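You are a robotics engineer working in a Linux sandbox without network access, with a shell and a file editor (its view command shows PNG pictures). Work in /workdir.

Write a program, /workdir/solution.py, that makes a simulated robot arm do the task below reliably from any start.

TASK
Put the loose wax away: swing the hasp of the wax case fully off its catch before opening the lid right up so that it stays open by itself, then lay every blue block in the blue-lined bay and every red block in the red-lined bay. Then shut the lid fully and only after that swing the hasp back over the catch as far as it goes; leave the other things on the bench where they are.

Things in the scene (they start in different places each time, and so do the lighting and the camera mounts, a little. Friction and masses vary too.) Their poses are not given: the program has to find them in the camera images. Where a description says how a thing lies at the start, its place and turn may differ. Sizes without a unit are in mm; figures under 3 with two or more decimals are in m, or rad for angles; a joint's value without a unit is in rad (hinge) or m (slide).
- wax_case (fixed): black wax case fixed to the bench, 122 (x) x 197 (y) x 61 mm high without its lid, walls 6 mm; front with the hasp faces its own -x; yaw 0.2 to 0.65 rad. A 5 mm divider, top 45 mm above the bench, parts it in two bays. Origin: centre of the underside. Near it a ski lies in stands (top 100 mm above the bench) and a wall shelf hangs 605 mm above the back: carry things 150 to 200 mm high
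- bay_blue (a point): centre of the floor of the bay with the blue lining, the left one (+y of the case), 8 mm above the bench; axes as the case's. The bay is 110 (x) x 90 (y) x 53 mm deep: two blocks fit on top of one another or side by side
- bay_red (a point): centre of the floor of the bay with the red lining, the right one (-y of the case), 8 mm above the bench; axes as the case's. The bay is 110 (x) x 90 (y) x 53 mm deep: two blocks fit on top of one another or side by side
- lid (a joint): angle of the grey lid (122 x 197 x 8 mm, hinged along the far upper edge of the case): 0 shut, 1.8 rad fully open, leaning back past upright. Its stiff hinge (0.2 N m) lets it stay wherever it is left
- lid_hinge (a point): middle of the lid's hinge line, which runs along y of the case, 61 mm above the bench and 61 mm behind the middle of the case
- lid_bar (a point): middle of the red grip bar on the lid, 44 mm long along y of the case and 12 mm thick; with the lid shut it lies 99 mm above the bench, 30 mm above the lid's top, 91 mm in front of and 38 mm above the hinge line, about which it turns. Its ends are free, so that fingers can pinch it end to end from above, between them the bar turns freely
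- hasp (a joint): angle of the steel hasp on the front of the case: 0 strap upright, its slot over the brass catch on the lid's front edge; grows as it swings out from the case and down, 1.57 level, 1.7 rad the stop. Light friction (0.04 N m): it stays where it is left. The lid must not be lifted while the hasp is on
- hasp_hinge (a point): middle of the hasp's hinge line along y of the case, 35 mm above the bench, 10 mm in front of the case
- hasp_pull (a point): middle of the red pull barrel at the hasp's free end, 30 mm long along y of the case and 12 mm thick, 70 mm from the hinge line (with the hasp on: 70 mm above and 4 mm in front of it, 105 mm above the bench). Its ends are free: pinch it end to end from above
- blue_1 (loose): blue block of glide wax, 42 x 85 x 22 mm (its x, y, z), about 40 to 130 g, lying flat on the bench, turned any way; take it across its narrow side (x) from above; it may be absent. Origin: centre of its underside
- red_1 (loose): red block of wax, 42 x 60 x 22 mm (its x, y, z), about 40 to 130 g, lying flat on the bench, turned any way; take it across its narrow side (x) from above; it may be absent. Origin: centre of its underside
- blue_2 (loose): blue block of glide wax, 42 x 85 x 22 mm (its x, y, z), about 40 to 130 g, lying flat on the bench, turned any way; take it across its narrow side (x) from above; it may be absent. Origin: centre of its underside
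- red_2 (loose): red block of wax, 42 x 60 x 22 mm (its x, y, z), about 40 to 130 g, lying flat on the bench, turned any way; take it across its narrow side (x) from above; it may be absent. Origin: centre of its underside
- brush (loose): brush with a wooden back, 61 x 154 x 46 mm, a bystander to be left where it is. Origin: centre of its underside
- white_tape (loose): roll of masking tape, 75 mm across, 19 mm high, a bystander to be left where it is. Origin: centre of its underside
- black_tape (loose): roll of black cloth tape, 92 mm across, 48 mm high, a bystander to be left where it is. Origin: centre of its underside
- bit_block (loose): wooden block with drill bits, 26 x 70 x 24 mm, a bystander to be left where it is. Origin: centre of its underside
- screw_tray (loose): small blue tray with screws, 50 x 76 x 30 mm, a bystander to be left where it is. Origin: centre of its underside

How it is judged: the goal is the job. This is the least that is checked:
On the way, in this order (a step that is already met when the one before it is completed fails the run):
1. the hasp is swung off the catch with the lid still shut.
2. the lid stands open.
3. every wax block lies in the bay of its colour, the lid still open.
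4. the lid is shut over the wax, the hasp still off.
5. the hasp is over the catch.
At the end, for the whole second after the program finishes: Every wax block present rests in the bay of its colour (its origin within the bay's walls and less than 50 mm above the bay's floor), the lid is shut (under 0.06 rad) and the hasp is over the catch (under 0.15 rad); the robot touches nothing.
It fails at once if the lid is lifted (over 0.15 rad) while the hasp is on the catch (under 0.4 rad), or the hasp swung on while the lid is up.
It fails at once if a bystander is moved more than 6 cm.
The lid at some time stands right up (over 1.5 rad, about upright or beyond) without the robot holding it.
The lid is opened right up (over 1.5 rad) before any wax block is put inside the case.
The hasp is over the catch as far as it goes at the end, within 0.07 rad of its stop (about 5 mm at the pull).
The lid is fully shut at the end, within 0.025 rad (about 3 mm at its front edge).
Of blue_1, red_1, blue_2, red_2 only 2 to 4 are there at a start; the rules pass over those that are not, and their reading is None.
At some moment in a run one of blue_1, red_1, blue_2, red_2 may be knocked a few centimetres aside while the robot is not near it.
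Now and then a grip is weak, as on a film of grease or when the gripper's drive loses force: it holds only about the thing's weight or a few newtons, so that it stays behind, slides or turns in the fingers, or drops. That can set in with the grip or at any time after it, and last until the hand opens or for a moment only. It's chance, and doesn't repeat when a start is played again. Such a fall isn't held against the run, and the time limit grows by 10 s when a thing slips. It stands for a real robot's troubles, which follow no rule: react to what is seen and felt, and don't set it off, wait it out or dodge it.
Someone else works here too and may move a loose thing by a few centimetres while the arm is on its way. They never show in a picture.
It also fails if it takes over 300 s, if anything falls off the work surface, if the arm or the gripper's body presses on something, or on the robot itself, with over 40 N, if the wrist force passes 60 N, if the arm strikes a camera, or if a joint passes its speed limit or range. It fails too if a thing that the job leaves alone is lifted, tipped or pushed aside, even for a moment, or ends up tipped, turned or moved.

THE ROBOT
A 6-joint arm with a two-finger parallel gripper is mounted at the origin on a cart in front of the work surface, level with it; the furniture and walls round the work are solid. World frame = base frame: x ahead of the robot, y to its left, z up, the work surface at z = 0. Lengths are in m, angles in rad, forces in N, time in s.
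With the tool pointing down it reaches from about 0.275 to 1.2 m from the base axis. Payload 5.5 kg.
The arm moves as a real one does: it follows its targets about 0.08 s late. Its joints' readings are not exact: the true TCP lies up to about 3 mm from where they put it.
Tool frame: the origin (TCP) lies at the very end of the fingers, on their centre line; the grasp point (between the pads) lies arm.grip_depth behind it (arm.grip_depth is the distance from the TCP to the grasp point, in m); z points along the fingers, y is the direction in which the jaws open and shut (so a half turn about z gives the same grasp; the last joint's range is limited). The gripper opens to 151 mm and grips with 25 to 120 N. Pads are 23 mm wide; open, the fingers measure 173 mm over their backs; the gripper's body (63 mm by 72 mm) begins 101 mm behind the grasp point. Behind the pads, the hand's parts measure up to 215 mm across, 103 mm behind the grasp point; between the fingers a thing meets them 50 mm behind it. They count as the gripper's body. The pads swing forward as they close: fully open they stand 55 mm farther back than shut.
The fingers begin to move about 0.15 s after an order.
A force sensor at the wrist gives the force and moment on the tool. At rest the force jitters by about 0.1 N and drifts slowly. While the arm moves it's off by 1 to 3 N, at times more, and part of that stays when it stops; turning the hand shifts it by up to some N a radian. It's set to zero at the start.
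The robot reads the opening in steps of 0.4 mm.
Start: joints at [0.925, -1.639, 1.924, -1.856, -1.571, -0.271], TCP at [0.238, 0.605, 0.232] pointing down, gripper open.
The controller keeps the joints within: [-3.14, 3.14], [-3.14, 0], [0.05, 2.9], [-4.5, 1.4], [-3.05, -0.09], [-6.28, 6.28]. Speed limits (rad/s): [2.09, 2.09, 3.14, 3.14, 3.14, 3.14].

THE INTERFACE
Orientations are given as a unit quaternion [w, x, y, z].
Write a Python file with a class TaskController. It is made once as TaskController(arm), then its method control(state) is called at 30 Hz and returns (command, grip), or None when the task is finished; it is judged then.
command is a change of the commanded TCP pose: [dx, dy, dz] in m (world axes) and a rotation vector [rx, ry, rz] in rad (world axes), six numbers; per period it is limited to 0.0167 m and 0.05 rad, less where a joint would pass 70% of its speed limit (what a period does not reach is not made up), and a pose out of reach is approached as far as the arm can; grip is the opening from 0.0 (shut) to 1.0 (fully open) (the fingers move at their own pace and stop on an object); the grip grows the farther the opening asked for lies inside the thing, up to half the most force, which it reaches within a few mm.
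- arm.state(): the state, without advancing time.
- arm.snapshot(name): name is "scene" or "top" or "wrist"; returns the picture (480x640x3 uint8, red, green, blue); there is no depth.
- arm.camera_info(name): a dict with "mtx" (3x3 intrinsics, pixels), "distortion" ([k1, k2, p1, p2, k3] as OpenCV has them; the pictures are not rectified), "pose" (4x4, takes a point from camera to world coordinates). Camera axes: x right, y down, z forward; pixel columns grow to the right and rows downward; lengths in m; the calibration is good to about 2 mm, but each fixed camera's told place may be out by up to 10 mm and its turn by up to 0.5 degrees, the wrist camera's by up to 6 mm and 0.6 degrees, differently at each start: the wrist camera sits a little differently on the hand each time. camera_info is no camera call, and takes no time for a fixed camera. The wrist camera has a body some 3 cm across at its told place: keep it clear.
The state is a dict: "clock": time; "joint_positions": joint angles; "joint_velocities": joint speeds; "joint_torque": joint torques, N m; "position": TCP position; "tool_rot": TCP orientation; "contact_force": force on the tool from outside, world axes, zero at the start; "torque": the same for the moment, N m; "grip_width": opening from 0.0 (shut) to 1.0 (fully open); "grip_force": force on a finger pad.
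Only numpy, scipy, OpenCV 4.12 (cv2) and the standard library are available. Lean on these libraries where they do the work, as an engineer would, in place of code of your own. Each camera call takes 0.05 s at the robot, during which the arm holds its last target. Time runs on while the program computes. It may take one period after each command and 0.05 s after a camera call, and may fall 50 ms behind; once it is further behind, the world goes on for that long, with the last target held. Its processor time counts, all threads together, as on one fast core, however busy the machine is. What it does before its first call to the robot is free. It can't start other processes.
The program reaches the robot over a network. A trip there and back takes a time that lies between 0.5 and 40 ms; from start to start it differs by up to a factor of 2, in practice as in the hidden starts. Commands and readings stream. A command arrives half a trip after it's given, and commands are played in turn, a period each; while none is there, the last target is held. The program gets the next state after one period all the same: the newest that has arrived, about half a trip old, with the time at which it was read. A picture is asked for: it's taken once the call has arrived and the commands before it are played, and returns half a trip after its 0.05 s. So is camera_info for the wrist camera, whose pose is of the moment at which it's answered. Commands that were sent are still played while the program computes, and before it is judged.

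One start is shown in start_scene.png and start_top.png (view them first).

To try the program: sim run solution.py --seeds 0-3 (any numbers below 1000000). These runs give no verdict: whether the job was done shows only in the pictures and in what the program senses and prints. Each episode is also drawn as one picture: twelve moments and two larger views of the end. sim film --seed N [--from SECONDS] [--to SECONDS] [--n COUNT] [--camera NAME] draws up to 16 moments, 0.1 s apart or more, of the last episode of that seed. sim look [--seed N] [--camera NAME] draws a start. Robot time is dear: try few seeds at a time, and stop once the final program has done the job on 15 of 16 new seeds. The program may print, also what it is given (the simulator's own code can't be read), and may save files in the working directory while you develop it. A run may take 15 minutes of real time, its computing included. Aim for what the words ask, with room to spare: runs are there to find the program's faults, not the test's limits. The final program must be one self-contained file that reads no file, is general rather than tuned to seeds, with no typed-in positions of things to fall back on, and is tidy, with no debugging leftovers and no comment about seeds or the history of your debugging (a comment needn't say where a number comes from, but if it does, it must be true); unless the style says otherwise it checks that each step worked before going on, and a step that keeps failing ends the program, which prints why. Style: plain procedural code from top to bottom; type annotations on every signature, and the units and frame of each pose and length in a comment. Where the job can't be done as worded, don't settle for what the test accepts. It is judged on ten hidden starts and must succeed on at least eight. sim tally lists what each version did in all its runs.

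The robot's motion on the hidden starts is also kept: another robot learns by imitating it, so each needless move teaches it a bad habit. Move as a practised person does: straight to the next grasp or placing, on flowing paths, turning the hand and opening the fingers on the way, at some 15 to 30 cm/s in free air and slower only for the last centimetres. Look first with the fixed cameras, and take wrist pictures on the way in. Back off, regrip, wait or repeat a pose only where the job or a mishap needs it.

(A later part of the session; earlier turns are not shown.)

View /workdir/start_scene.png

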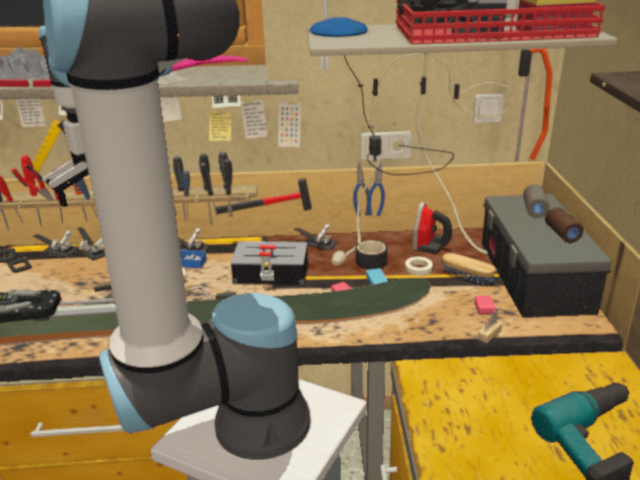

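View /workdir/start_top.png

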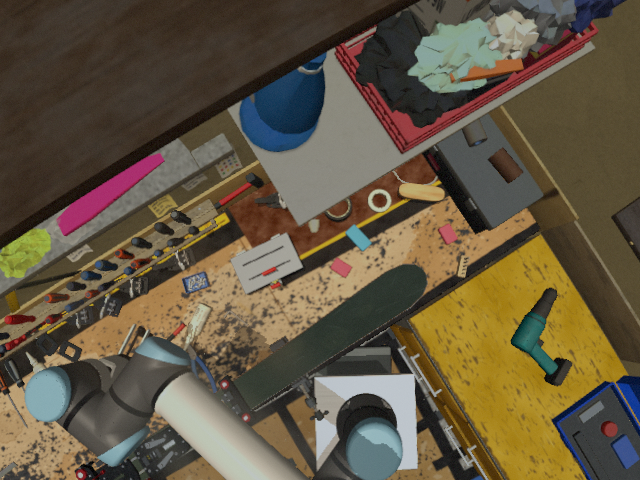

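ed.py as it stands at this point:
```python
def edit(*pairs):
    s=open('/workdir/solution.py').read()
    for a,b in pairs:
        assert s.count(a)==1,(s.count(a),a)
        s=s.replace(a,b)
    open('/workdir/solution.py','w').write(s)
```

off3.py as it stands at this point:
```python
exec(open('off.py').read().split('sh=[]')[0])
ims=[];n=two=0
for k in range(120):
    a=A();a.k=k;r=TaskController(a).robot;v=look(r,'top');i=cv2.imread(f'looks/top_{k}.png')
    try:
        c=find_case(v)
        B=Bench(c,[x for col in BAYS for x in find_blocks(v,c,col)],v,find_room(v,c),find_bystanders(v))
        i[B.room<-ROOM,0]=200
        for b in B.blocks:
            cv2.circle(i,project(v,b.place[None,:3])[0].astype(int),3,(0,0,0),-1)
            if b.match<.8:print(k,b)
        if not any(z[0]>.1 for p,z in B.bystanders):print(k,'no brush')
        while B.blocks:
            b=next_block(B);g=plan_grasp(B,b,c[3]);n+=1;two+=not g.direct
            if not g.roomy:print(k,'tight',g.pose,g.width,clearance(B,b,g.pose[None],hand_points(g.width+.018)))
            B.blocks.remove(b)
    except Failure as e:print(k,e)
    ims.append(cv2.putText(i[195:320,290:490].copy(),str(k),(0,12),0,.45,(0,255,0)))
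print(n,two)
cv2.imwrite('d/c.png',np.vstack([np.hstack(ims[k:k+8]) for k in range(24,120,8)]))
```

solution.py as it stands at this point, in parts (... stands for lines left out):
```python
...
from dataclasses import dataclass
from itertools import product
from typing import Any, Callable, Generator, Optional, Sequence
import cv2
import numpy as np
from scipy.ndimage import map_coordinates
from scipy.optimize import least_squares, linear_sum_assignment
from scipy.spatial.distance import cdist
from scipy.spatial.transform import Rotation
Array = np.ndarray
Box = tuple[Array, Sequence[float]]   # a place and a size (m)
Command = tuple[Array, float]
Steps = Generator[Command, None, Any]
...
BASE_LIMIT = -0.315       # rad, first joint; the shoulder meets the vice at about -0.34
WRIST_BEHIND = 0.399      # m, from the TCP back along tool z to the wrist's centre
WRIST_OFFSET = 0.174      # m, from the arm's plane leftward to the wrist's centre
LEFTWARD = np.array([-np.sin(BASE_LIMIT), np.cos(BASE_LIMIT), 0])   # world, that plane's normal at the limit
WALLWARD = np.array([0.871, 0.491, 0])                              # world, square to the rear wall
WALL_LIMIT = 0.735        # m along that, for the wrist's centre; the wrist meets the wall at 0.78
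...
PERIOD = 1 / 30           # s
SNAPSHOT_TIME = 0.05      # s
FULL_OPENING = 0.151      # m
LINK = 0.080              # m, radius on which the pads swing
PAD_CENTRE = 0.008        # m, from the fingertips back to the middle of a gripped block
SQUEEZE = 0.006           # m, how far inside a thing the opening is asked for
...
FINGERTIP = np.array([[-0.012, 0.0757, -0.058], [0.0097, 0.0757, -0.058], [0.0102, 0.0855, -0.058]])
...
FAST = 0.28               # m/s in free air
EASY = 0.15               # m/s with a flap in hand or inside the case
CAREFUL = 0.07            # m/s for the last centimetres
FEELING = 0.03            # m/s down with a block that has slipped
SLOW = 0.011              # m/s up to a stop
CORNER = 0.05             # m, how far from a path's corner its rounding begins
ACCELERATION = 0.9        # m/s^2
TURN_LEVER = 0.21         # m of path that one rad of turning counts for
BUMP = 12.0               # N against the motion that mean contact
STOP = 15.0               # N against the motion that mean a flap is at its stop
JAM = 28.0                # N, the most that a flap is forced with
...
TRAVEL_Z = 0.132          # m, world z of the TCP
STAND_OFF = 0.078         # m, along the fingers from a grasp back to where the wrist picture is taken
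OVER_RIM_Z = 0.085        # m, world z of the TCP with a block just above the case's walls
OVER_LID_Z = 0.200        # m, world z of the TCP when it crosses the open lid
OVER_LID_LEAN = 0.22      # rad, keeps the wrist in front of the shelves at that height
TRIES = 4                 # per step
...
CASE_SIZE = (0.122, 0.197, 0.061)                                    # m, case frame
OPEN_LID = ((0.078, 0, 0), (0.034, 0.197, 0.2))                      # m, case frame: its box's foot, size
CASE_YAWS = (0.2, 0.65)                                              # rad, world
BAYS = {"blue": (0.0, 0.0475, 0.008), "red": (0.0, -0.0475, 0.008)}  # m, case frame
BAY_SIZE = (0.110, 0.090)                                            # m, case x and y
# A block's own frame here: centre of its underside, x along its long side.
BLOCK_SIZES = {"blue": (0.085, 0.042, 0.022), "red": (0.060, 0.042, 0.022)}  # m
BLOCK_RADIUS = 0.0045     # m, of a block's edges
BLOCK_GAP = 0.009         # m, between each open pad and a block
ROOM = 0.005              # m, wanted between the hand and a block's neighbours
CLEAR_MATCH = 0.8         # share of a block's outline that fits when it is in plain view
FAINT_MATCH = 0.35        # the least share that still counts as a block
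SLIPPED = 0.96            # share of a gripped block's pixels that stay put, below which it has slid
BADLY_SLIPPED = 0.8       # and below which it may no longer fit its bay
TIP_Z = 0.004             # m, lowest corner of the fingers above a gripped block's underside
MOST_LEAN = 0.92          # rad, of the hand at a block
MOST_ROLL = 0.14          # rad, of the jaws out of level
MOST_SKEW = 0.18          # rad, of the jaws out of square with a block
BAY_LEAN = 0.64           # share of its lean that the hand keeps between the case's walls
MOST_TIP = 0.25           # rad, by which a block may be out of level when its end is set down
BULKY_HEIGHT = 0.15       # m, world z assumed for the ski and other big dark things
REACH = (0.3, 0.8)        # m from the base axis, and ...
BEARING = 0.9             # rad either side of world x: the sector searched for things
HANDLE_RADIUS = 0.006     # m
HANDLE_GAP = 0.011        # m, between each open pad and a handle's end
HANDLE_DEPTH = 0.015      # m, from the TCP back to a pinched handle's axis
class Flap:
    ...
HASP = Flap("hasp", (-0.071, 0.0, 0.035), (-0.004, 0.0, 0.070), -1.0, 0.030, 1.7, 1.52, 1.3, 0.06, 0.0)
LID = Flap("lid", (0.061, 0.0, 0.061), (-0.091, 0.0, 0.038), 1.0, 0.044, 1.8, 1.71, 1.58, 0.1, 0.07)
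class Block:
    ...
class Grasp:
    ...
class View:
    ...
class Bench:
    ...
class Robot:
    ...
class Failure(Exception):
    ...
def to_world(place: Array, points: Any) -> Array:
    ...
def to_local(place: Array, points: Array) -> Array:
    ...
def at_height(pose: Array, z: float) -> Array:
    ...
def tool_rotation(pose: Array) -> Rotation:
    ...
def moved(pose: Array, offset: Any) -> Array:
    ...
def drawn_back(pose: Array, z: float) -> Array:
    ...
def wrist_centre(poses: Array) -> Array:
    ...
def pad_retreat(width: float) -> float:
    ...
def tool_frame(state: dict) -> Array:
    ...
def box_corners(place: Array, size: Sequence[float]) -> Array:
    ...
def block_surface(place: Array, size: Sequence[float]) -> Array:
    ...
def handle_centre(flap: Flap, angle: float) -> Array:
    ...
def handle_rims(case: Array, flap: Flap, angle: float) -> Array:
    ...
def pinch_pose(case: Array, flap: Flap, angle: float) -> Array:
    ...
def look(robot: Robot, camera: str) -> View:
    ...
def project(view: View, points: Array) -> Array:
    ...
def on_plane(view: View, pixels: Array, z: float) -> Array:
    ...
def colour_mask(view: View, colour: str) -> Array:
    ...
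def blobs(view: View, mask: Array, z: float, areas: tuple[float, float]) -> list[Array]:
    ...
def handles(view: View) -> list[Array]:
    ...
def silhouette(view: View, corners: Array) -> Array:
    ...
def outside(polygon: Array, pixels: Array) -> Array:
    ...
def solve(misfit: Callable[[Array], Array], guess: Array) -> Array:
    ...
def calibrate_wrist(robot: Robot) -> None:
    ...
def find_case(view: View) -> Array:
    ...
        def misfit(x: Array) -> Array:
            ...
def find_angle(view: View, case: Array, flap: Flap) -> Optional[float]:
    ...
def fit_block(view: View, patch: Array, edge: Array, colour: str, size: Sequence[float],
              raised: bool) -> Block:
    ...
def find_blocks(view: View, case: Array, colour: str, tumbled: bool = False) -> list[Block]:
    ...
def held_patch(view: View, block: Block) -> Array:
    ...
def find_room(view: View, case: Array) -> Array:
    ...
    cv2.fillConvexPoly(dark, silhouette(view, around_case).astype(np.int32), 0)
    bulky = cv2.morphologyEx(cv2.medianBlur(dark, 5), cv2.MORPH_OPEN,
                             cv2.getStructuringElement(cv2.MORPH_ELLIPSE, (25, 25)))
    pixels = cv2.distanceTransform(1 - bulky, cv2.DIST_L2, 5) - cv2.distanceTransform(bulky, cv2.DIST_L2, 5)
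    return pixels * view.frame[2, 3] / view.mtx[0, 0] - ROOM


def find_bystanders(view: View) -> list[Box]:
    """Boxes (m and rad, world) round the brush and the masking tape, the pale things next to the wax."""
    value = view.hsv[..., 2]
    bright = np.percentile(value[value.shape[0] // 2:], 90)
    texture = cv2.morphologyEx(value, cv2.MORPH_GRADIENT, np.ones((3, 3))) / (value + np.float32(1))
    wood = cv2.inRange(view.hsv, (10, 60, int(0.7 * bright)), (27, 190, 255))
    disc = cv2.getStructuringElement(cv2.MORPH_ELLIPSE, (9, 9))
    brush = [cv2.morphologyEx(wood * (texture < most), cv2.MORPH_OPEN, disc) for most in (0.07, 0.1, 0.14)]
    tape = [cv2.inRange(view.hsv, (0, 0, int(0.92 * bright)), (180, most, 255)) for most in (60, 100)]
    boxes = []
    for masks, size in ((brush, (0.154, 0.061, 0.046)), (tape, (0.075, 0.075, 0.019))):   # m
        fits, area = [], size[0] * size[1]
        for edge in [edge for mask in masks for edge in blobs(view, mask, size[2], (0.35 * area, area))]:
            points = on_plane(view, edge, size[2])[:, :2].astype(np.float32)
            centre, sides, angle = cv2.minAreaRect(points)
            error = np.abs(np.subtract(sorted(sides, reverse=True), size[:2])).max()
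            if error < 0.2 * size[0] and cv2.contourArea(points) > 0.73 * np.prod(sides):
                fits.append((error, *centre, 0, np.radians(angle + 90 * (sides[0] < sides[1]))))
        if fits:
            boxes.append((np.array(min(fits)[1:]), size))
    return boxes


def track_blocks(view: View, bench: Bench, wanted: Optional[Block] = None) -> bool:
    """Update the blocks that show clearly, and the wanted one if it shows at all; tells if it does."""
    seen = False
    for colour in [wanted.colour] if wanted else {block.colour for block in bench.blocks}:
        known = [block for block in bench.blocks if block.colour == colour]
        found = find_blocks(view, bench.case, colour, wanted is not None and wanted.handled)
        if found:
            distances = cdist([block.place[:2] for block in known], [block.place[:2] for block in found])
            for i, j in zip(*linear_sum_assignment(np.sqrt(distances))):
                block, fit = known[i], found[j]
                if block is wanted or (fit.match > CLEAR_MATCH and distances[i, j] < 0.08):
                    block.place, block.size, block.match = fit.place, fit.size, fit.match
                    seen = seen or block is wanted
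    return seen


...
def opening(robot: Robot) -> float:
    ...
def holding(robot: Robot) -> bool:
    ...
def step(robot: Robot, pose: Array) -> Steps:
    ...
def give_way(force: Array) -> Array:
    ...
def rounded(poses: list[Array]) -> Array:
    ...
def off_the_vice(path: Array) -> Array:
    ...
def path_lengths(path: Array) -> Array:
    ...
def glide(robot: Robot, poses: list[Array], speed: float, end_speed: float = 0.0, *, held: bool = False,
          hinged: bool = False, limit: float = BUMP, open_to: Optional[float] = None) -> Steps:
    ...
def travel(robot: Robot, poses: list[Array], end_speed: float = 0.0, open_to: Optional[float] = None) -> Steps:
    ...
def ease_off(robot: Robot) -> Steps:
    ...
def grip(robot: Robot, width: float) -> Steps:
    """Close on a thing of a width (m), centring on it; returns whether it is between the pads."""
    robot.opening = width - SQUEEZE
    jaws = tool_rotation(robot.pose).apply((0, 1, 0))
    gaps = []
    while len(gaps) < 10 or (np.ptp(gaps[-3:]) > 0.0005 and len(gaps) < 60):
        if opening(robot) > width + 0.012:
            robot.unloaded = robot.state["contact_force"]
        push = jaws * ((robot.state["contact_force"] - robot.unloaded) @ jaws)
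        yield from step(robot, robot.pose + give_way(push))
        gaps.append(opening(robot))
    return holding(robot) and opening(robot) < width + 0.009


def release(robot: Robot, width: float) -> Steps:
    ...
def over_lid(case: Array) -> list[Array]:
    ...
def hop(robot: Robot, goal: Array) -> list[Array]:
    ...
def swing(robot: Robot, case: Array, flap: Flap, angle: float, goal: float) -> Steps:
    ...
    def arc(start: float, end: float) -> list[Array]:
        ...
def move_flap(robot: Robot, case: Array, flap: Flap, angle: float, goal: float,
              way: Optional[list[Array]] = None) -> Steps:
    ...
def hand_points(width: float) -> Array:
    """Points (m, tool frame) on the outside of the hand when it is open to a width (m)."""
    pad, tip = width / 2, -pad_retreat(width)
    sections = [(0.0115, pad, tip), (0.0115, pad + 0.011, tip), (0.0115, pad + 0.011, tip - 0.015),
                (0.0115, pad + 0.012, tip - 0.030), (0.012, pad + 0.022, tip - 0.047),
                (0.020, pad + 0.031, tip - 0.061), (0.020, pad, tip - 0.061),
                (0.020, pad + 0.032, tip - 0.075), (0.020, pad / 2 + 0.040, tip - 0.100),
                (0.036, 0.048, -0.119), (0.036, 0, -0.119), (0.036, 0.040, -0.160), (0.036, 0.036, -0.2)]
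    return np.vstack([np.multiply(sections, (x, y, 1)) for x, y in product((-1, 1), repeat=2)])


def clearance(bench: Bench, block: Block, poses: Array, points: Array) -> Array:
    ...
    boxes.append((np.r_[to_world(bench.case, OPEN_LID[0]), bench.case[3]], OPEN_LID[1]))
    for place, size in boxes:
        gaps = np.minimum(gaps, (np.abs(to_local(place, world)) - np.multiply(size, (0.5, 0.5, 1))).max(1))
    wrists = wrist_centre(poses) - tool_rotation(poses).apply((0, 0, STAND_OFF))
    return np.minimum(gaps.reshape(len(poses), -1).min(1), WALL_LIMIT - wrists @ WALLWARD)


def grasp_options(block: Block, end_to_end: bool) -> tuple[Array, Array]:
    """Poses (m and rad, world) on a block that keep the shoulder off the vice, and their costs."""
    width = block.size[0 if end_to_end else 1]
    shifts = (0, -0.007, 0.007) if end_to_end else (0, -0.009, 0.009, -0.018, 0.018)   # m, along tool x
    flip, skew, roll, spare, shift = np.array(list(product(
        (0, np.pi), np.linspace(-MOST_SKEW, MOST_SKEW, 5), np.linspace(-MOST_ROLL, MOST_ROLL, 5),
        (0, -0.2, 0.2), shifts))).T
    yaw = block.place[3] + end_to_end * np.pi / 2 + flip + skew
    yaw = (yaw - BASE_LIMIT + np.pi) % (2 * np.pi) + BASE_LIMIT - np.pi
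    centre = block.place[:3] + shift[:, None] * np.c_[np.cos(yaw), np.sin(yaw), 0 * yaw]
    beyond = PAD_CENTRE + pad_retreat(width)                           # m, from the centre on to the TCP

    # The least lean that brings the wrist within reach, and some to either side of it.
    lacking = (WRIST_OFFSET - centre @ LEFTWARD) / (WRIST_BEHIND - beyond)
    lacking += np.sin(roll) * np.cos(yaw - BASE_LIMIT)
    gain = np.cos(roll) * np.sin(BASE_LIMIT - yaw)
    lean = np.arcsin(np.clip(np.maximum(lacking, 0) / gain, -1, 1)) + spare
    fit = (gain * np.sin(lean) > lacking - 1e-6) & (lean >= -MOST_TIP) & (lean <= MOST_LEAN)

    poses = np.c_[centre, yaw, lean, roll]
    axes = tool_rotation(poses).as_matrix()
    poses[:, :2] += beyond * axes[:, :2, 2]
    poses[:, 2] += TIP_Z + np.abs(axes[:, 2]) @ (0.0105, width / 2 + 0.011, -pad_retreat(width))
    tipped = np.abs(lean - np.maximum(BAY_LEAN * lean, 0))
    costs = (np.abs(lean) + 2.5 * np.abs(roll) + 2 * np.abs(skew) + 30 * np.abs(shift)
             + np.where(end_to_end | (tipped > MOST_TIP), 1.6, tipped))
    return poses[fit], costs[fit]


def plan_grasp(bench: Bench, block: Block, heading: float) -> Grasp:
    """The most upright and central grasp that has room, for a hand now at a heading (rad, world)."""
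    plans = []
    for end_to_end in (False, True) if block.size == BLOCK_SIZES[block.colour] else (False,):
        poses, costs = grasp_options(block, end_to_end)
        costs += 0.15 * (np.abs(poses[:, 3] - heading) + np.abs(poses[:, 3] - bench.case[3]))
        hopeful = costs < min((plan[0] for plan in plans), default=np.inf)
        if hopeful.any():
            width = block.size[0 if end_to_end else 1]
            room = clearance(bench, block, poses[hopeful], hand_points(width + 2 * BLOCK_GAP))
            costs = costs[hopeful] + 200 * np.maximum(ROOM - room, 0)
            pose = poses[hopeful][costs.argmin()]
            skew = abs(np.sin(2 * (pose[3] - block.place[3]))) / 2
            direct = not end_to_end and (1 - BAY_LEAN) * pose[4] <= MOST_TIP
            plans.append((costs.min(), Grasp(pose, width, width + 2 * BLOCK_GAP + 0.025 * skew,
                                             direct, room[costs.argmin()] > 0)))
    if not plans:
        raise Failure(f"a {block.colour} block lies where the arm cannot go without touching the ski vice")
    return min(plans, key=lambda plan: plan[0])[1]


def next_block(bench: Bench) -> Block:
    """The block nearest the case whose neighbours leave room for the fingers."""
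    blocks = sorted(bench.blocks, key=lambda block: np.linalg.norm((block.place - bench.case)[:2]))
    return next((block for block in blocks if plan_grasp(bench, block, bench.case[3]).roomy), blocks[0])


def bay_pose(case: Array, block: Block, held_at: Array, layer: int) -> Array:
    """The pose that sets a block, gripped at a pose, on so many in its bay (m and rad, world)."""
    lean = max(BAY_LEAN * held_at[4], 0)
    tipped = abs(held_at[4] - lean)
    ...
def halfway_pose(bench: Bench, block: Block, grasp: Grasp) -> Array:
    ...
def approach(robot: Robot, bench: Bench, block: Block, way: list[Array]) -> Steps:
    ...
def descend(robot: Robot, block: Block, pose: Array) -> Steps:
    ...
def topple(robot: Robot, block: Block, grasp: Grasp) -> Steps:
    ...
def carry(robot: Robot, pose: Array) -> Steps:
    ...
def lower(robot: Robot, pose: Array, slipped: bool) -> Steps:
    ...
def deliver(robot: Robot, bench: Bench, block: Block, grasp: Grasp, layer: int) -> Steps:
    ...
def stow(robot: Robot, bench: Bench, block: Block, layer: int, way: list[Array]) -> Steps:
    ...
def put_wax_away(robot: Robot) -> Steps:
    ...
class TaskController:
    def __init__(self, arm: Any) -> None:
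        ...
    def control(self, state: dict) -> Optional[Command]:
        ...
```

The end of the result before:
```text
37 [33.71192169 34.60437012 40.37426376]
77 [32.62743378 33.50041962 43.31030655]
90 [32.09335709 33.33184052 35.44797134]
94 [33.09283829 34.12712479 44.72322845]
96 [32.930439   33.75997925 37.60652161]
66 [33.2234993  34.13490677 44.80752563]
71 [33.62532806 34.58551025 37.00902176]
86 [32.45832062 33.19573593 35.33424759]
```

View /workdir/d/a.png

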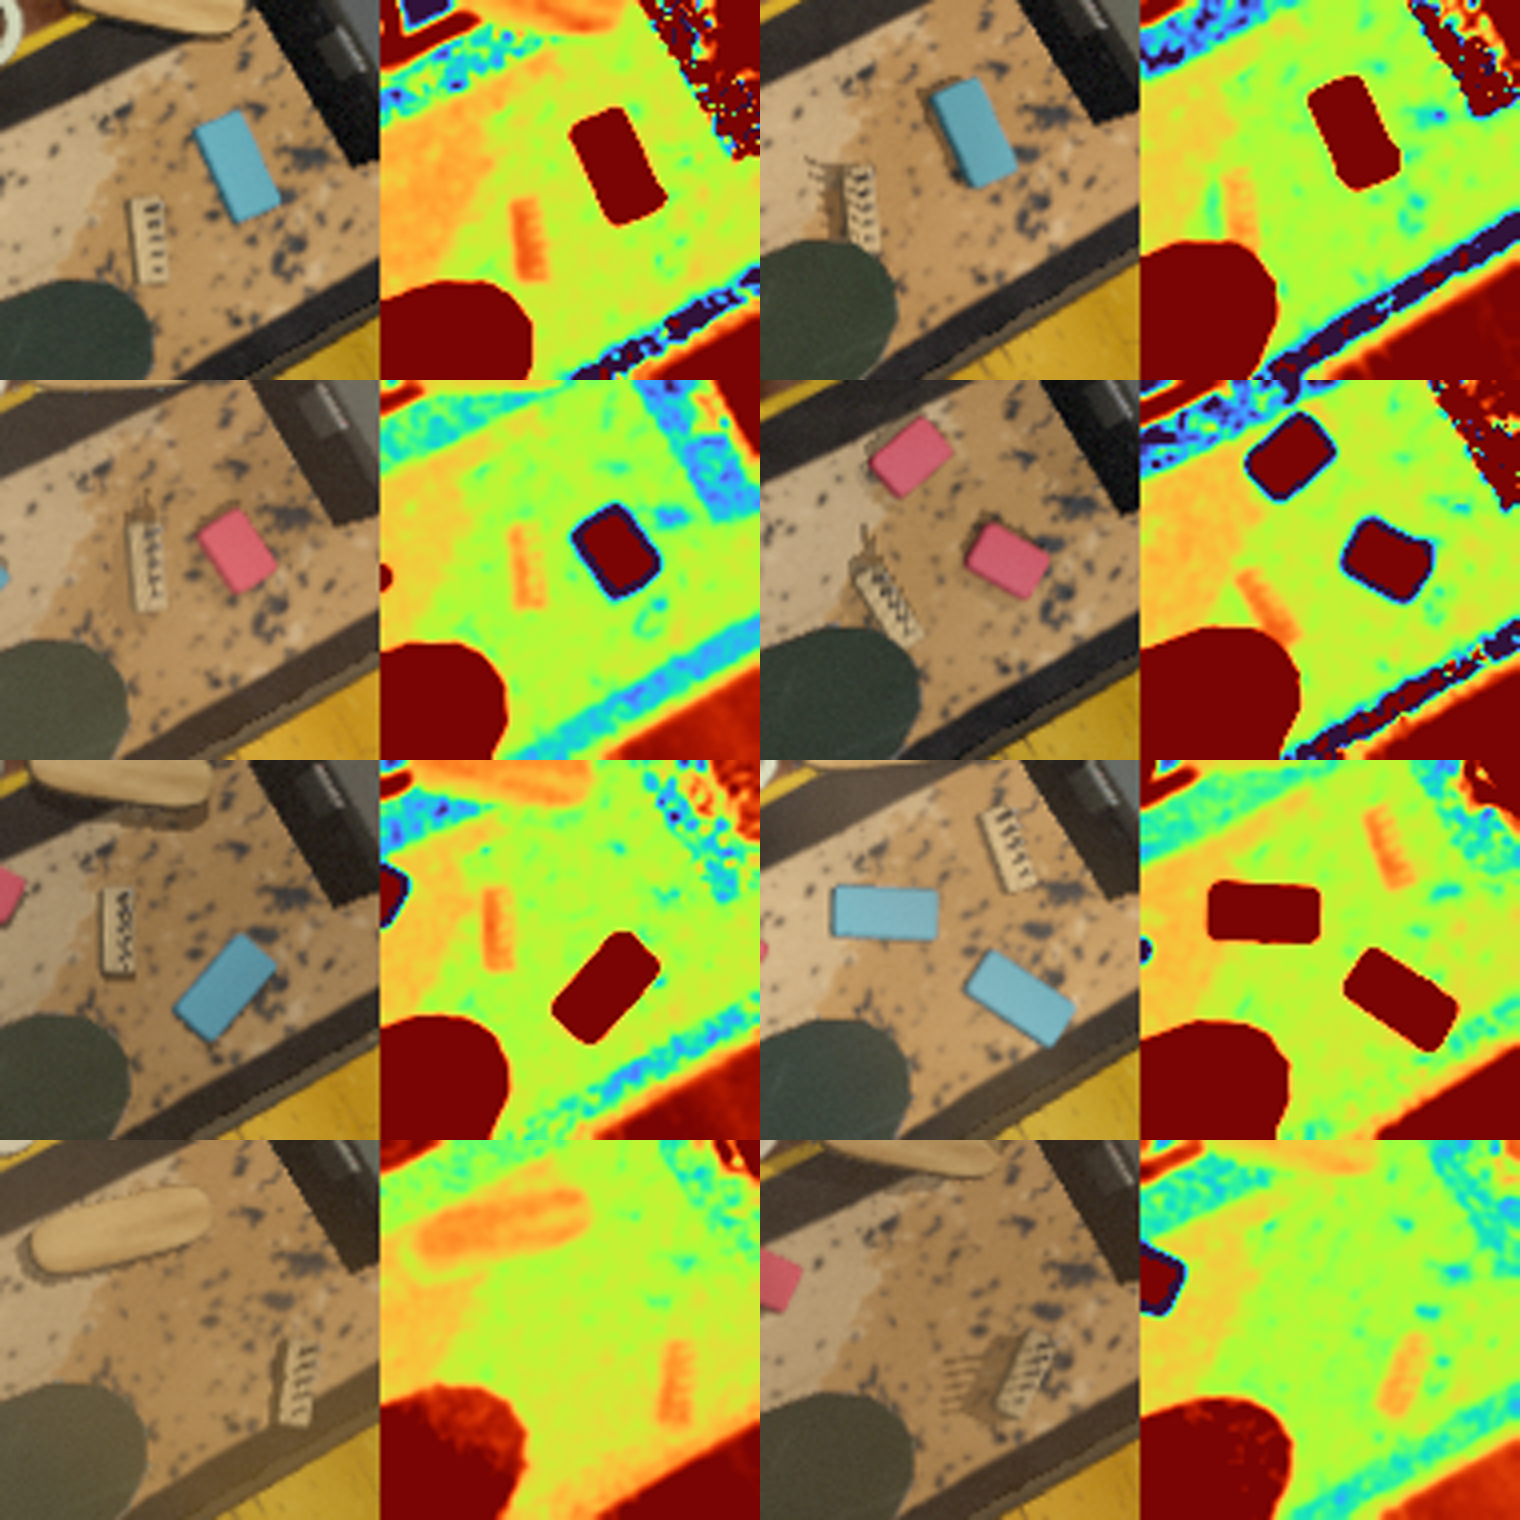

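```bash
cd /workdir; python3 - <<'E'
from ed import edit
s=open('solution.py').read()
a=s.index('def plan_grasp(');b=s.index('def next_block')
s=s[:a]+'''def plan_grasp(bench: Bench, block: Block, heading: float) -> Grasp:
    """The most upright, square and central grasp that has room, for a hand now at a heading (rad, world)."""
    best, least = None, np.inf
    kinds = [(False, skew) for skew in SKEWS + WIDE_SKEWS]
    if block.size == BLOCK_SIZES[block.colour]:
        kinds += [(True, skew) for skew in SKEWS]
    for end_to_end, skew in kinds:
        poses, costs = grasp_options(block, end_to_end, skew)
        tipped = np.abs(poses[:, 4] - np.maximum(BAY_LEAN * poses[:, 4], 0))
        direct = (tipped <= MOST_TIP) & (skew in SKEWS and not end_to_end)
        costs += np.where(direct, tipped, 1.6)
        costs += 0.15 * (np.abs(poses[:, 3] - heading) + np.abs(poses[:, 3] - bench.case[3]))
        hopeful = np.flatnonzero(costs < least)
        if len(hopeful):
            width = block.size[0 if end_to_end else 1]
            wide = width / np.cos(skew) + 0.03 * np.tan(skew) + 2 * BLOCK_GAP
            room = clearance(bench, block, poses[hopeful], hand_points(wide))
            cost, i, gap = min(zip(costs[hopeful] + 250 * np.maximum(ROOM - room, 0), hopeful, room))
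            if cost < least:
                best, least = Grasp(poses[i], width, wide, direct[i], gap > 0), cost
    if best is None:
        raise Failure(f"a {block.colour} block lies where the arm cannot go without touching the ski vice")
    return best


'''+s[b:]
open('solution.py','w').write(s)
edit(("def grasp_options(block: Block, end_to_end: bool)","def grasp_options(block: Block, end_to_end: bool, skew: float)"),
('''on a block that keep the shoulder off the vice, and their costs."""''','''on a block that keep the shoulder off the vice, and their costs.

    The jaws are out of square with the block by a skew (rad), either way.
    """'''),
("""    flip, skew, roll, spare, shift = np.array(list(product(
        (0, np.pi), np.linspace(-MOST_SKEW, MOST_SKEW, 5), np.linspace(-MOST_ROLL, MOST_ROLL, 5),
        (0, -0.2, 0.2), shifts))).T""","""    flip, turn, roll, spare, shift = np.array(list(product(
        (0, np.pi), {-skew, skew}, np.linspace(-MOST_ROLL, MOST_ROLL, 5), (0, -0.2, 0.2), shifts))).T"""),
("flip + skew","flip + turn"),
("""    tipped = np.abs(lean - np.maximum(BAY_LEAN * lean, 0))
    costs = (np.abs(lean) + 2.5 * np.abs(roll) + 2 * np.abs(skew) + 30 * np.abs(shift)
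             + np.where(end_to_end | (tipped > MOST_TIP), 1.6, tipped))
""","""    costs = np.abs(lean) + 2.5 * np.abs(roll) + 2.5 * skew + 30 * np.abs(shift)
"""),
("MOST_SKEW = 0.18          # rad, of the jaws out of square with a block","SKEWS = (0.0, 0.09, 0.18)   # rad, of the jaws out of square with a block that still fits its bay\nWIDE_SKEWS = (0.33, 0.48)   # rad, for getting a block out of a tight spot"),
("opening(robot) < width + 0.009","opening(robot) < gaps[0] - 0.006"),
("(0.020, pad + 0.032, tip - 0.075), (0.020, pad / 2 + 0.040, tip - 0.100),","(0.020, pad + 0.032, tip - 0.075), (0.020, pad / 2 + 0.040, tip - 0.100),\n                (0.012, pad, tip - 0.040), (0.020, pad + 0.010, tip - 0.080), (0.012, pad / 2, tip - 0.095),"),
("round the brush and the masking tape, the pale things next to the wax.","round the brush, the masking tape and the bit block, which lie among the wax."),
("""    for masks, size in ((brush, (0.154, 0.061, 0.046)), (tape, (0.075, 0.075, 0.019))):   # m
""","""    for masks, size, z in ((brush, BRUSH_SIZE, 0.046), (tape, TAPE_SIZE, 0.019), (bits, BIT_BLOCK_SIZE, 0.015)):
"""),
("blobs(view, mask, size[2], (0.35 * area, area))","blobs(view, mask, z, (0.35 * area, 1.2 * area))"),
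("points = on_plane(view, edge, size[2])","points = on_plane(view, edge, z)"),
("    boxes = []\n","""    hue = cv2.GaussianBlur(np.clip(view.hsv[..., 0], 12, 24).astype(np.float32), (0, 0), 1.0)
    bits = [cv2.morphologyEx(cv2.inRange(hue, least, least + 3), cv2.MORPH_OPEN, np.ones((3, 3)))
            for least in (16.5, 17.0, 17.5, 18.0, 18.5, 19.0, 19.5)]   # yellower than the bench around it
    boxes = []
"""),
("BLOCK_RADIUS =","""BRUSH_SIZE = (0.154, 0.061, 0.046)        # m
TAPE_SIZE = (0.075, 0.075, 0.019)         # m
BIT_BLOCK_SIZE = (0.070, 0.026, 0.070)    # m, with its drill bits
BLOCK_RADIUS ="""),
)
E
sed -i "s/^        if not any(z.*/        for p,z in B.bystanders:cv2.polylines(i,[(silhouette(v,box_corners(p,z))).astype(int)],True,(255,0,255))/; /b.match<.8/d; s/g.width+.018/g.opening/" off3.py; time python3 off3.py
```

View /workdir/d/c.png

```text
19 tight [ 0.5343 -0.2054  0.0111 -2.0348  0.5735 -0.14  ] 0.042 [-0.0003]
24 tight [ 0.5251 -0.2178  0.0084 -2.7978  0.8051  0.14  ] 0.085 [-0.0153]
107 tight [ 0.5297 -0.2046  0.0082 -2.1218  0.7921 -0.14  ] 0.085 [-0.0179]
112 tight [ 0.5167 -0.2147  0.0122 -2.253   0.8953 -0.14  ] 0.06 [-0.002]
358 43

real	0m21.819s
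user	0m21.779s
sys	0m0.245s
```

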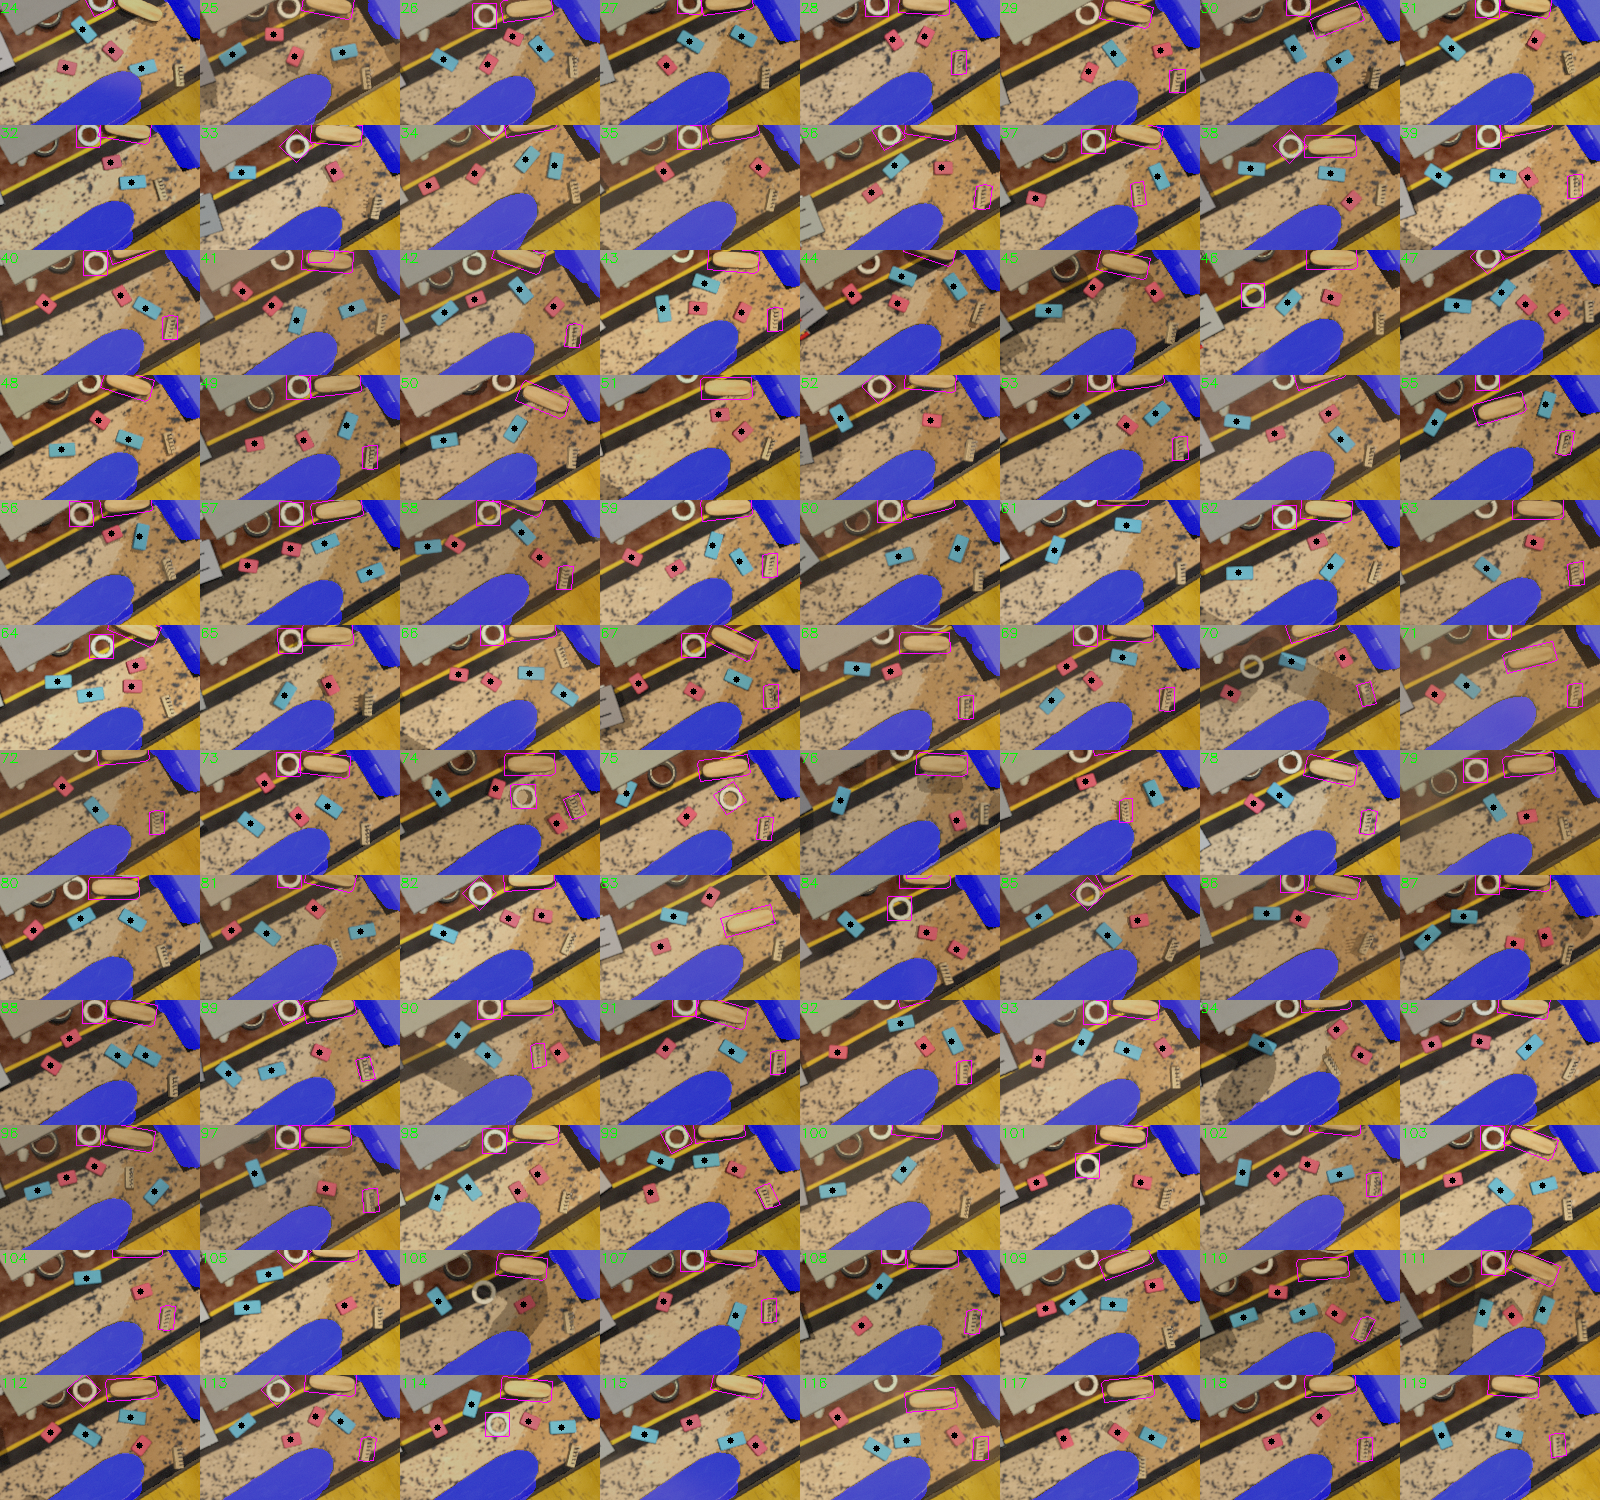

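```bash
cd /workdir; python3 - <<'E'
s=open('solution.py').read()
a=s.index('def find_bystanders(');b=s.index('def track_blocks(')
s=s[:a]+'''def find_boxes(view: View, masks: list[Array], size: Sequence[float], z: float, fill: float) -> list[Box]:
    """Boxes (m and rad, world) on the patches that fill so much of a size (m) at height z (m), best first."""
    fits, area = [], size[0] * size[1]
    for edge in [edge for mask in masks for edge in blobs(view, mask, z, (0.25 * area, 1.2 * area))]:
        points = on_plane(view, edge, z)[:, :2].astype(np.float32)
        centre, sides, angle = cv2.minAreaRect(points)
        error = np.abs(np.subtract(sorted(sides, reverse=True), size[:2])).max()
        if error < 0.01 + 0.13 * size[0] and cv2.contourArea(points) > fill * np.prod(sides):
            fits.append((error, *centre, 0, np.radians(angle + 90 * (sides[0] < sides[1]))))
    return [(np.array(fit[1:]), size) for fit in sorted(fits)]


def find_bystanders(view: View) -> list[Box]:
    """Boxes (m and rad, world) round the brush, the masking tape and the bit block, which lie among the wax."""
    hue, _, value = cv2.split(view.hsv)
    bright = np.percentile(value[value.shape[0] // 2:], 90)

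    # The brush is wood without the bench's specks.
    texture = cv2.morphologyEx(value, cv2.MORPH_GRADIENT, np.ones((3, 3))) / (value + np.float32(1))
    wood = cv2.inRange(view.hsv, (10, 60, int(0.7 * bright)), (27, 190, 255))
    disc = cv2.getStructuringElement(cv2.MORPH_ELLIPSE, (9, 9))
    brush = [cv2.morphologyEx(wood * (texture < most), cv2.MORPH_OPEN, disc) for most in (0.07, 0.1, 0.14)]

    # The tape is nearly white.
    tape = [cv2.inRange(view.hsv, (0, 0, int(0.92 * bright)), (180, most, 255)) for most in (60, 100)]

    # The bit block is a little yellower than the bench around it.
    fine_hue = cv2.GaussianBlur(np.clip(hue, 0, 25) * 10, (0, 0), 1.0)
    yellower = cv2.subtract(fine_hue, cv2.medianBlur(fine_hue, 25)) > 8
    plain = cv2.erode(cv2.medianBlur(cv2.inRange(hue, 12, 23), 5), np.ones((3, 3)))
    bits = [cv2.morphologyEx(plain * yellower, cv2.MORPH_OPEN, np.ones((3, 3)))]
    return (find_boxes(view, brush, BRUSH_SIZE, 0.046, 0.73)[:1] + find_boxes(view, tape, TAPE_SIZE, 0.019, 0.73)[:1]
            + find_boxes(view, bits, BIT_BLOCK_SIZE, 0.015, 0.58))


'''+s[b:]
open('solution.py','w').write(s)
E
python3 off3.py
```

View /workdir/d/c.png

```text
19 tight [ 0.5343 -0.2054  0.0111 -2.0348  0.5735 -0.14  ] 0.042 [-0.0003]
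24 tight [ 0.5251 -0.2178  0.0084 -2.7978  0.8051  0.14  ] 0.085 [-0.0153]
107 tight [ 0.5297 -0.2046  0.0082 -2.1218  0.7921 -0.14  ] 0.085 [-0.0179]
112 tight [ 0.5167 -0.2147  0.0122 -2.253   0.8953 -0.14  ] 0.06 [-0.002]
358 43
```

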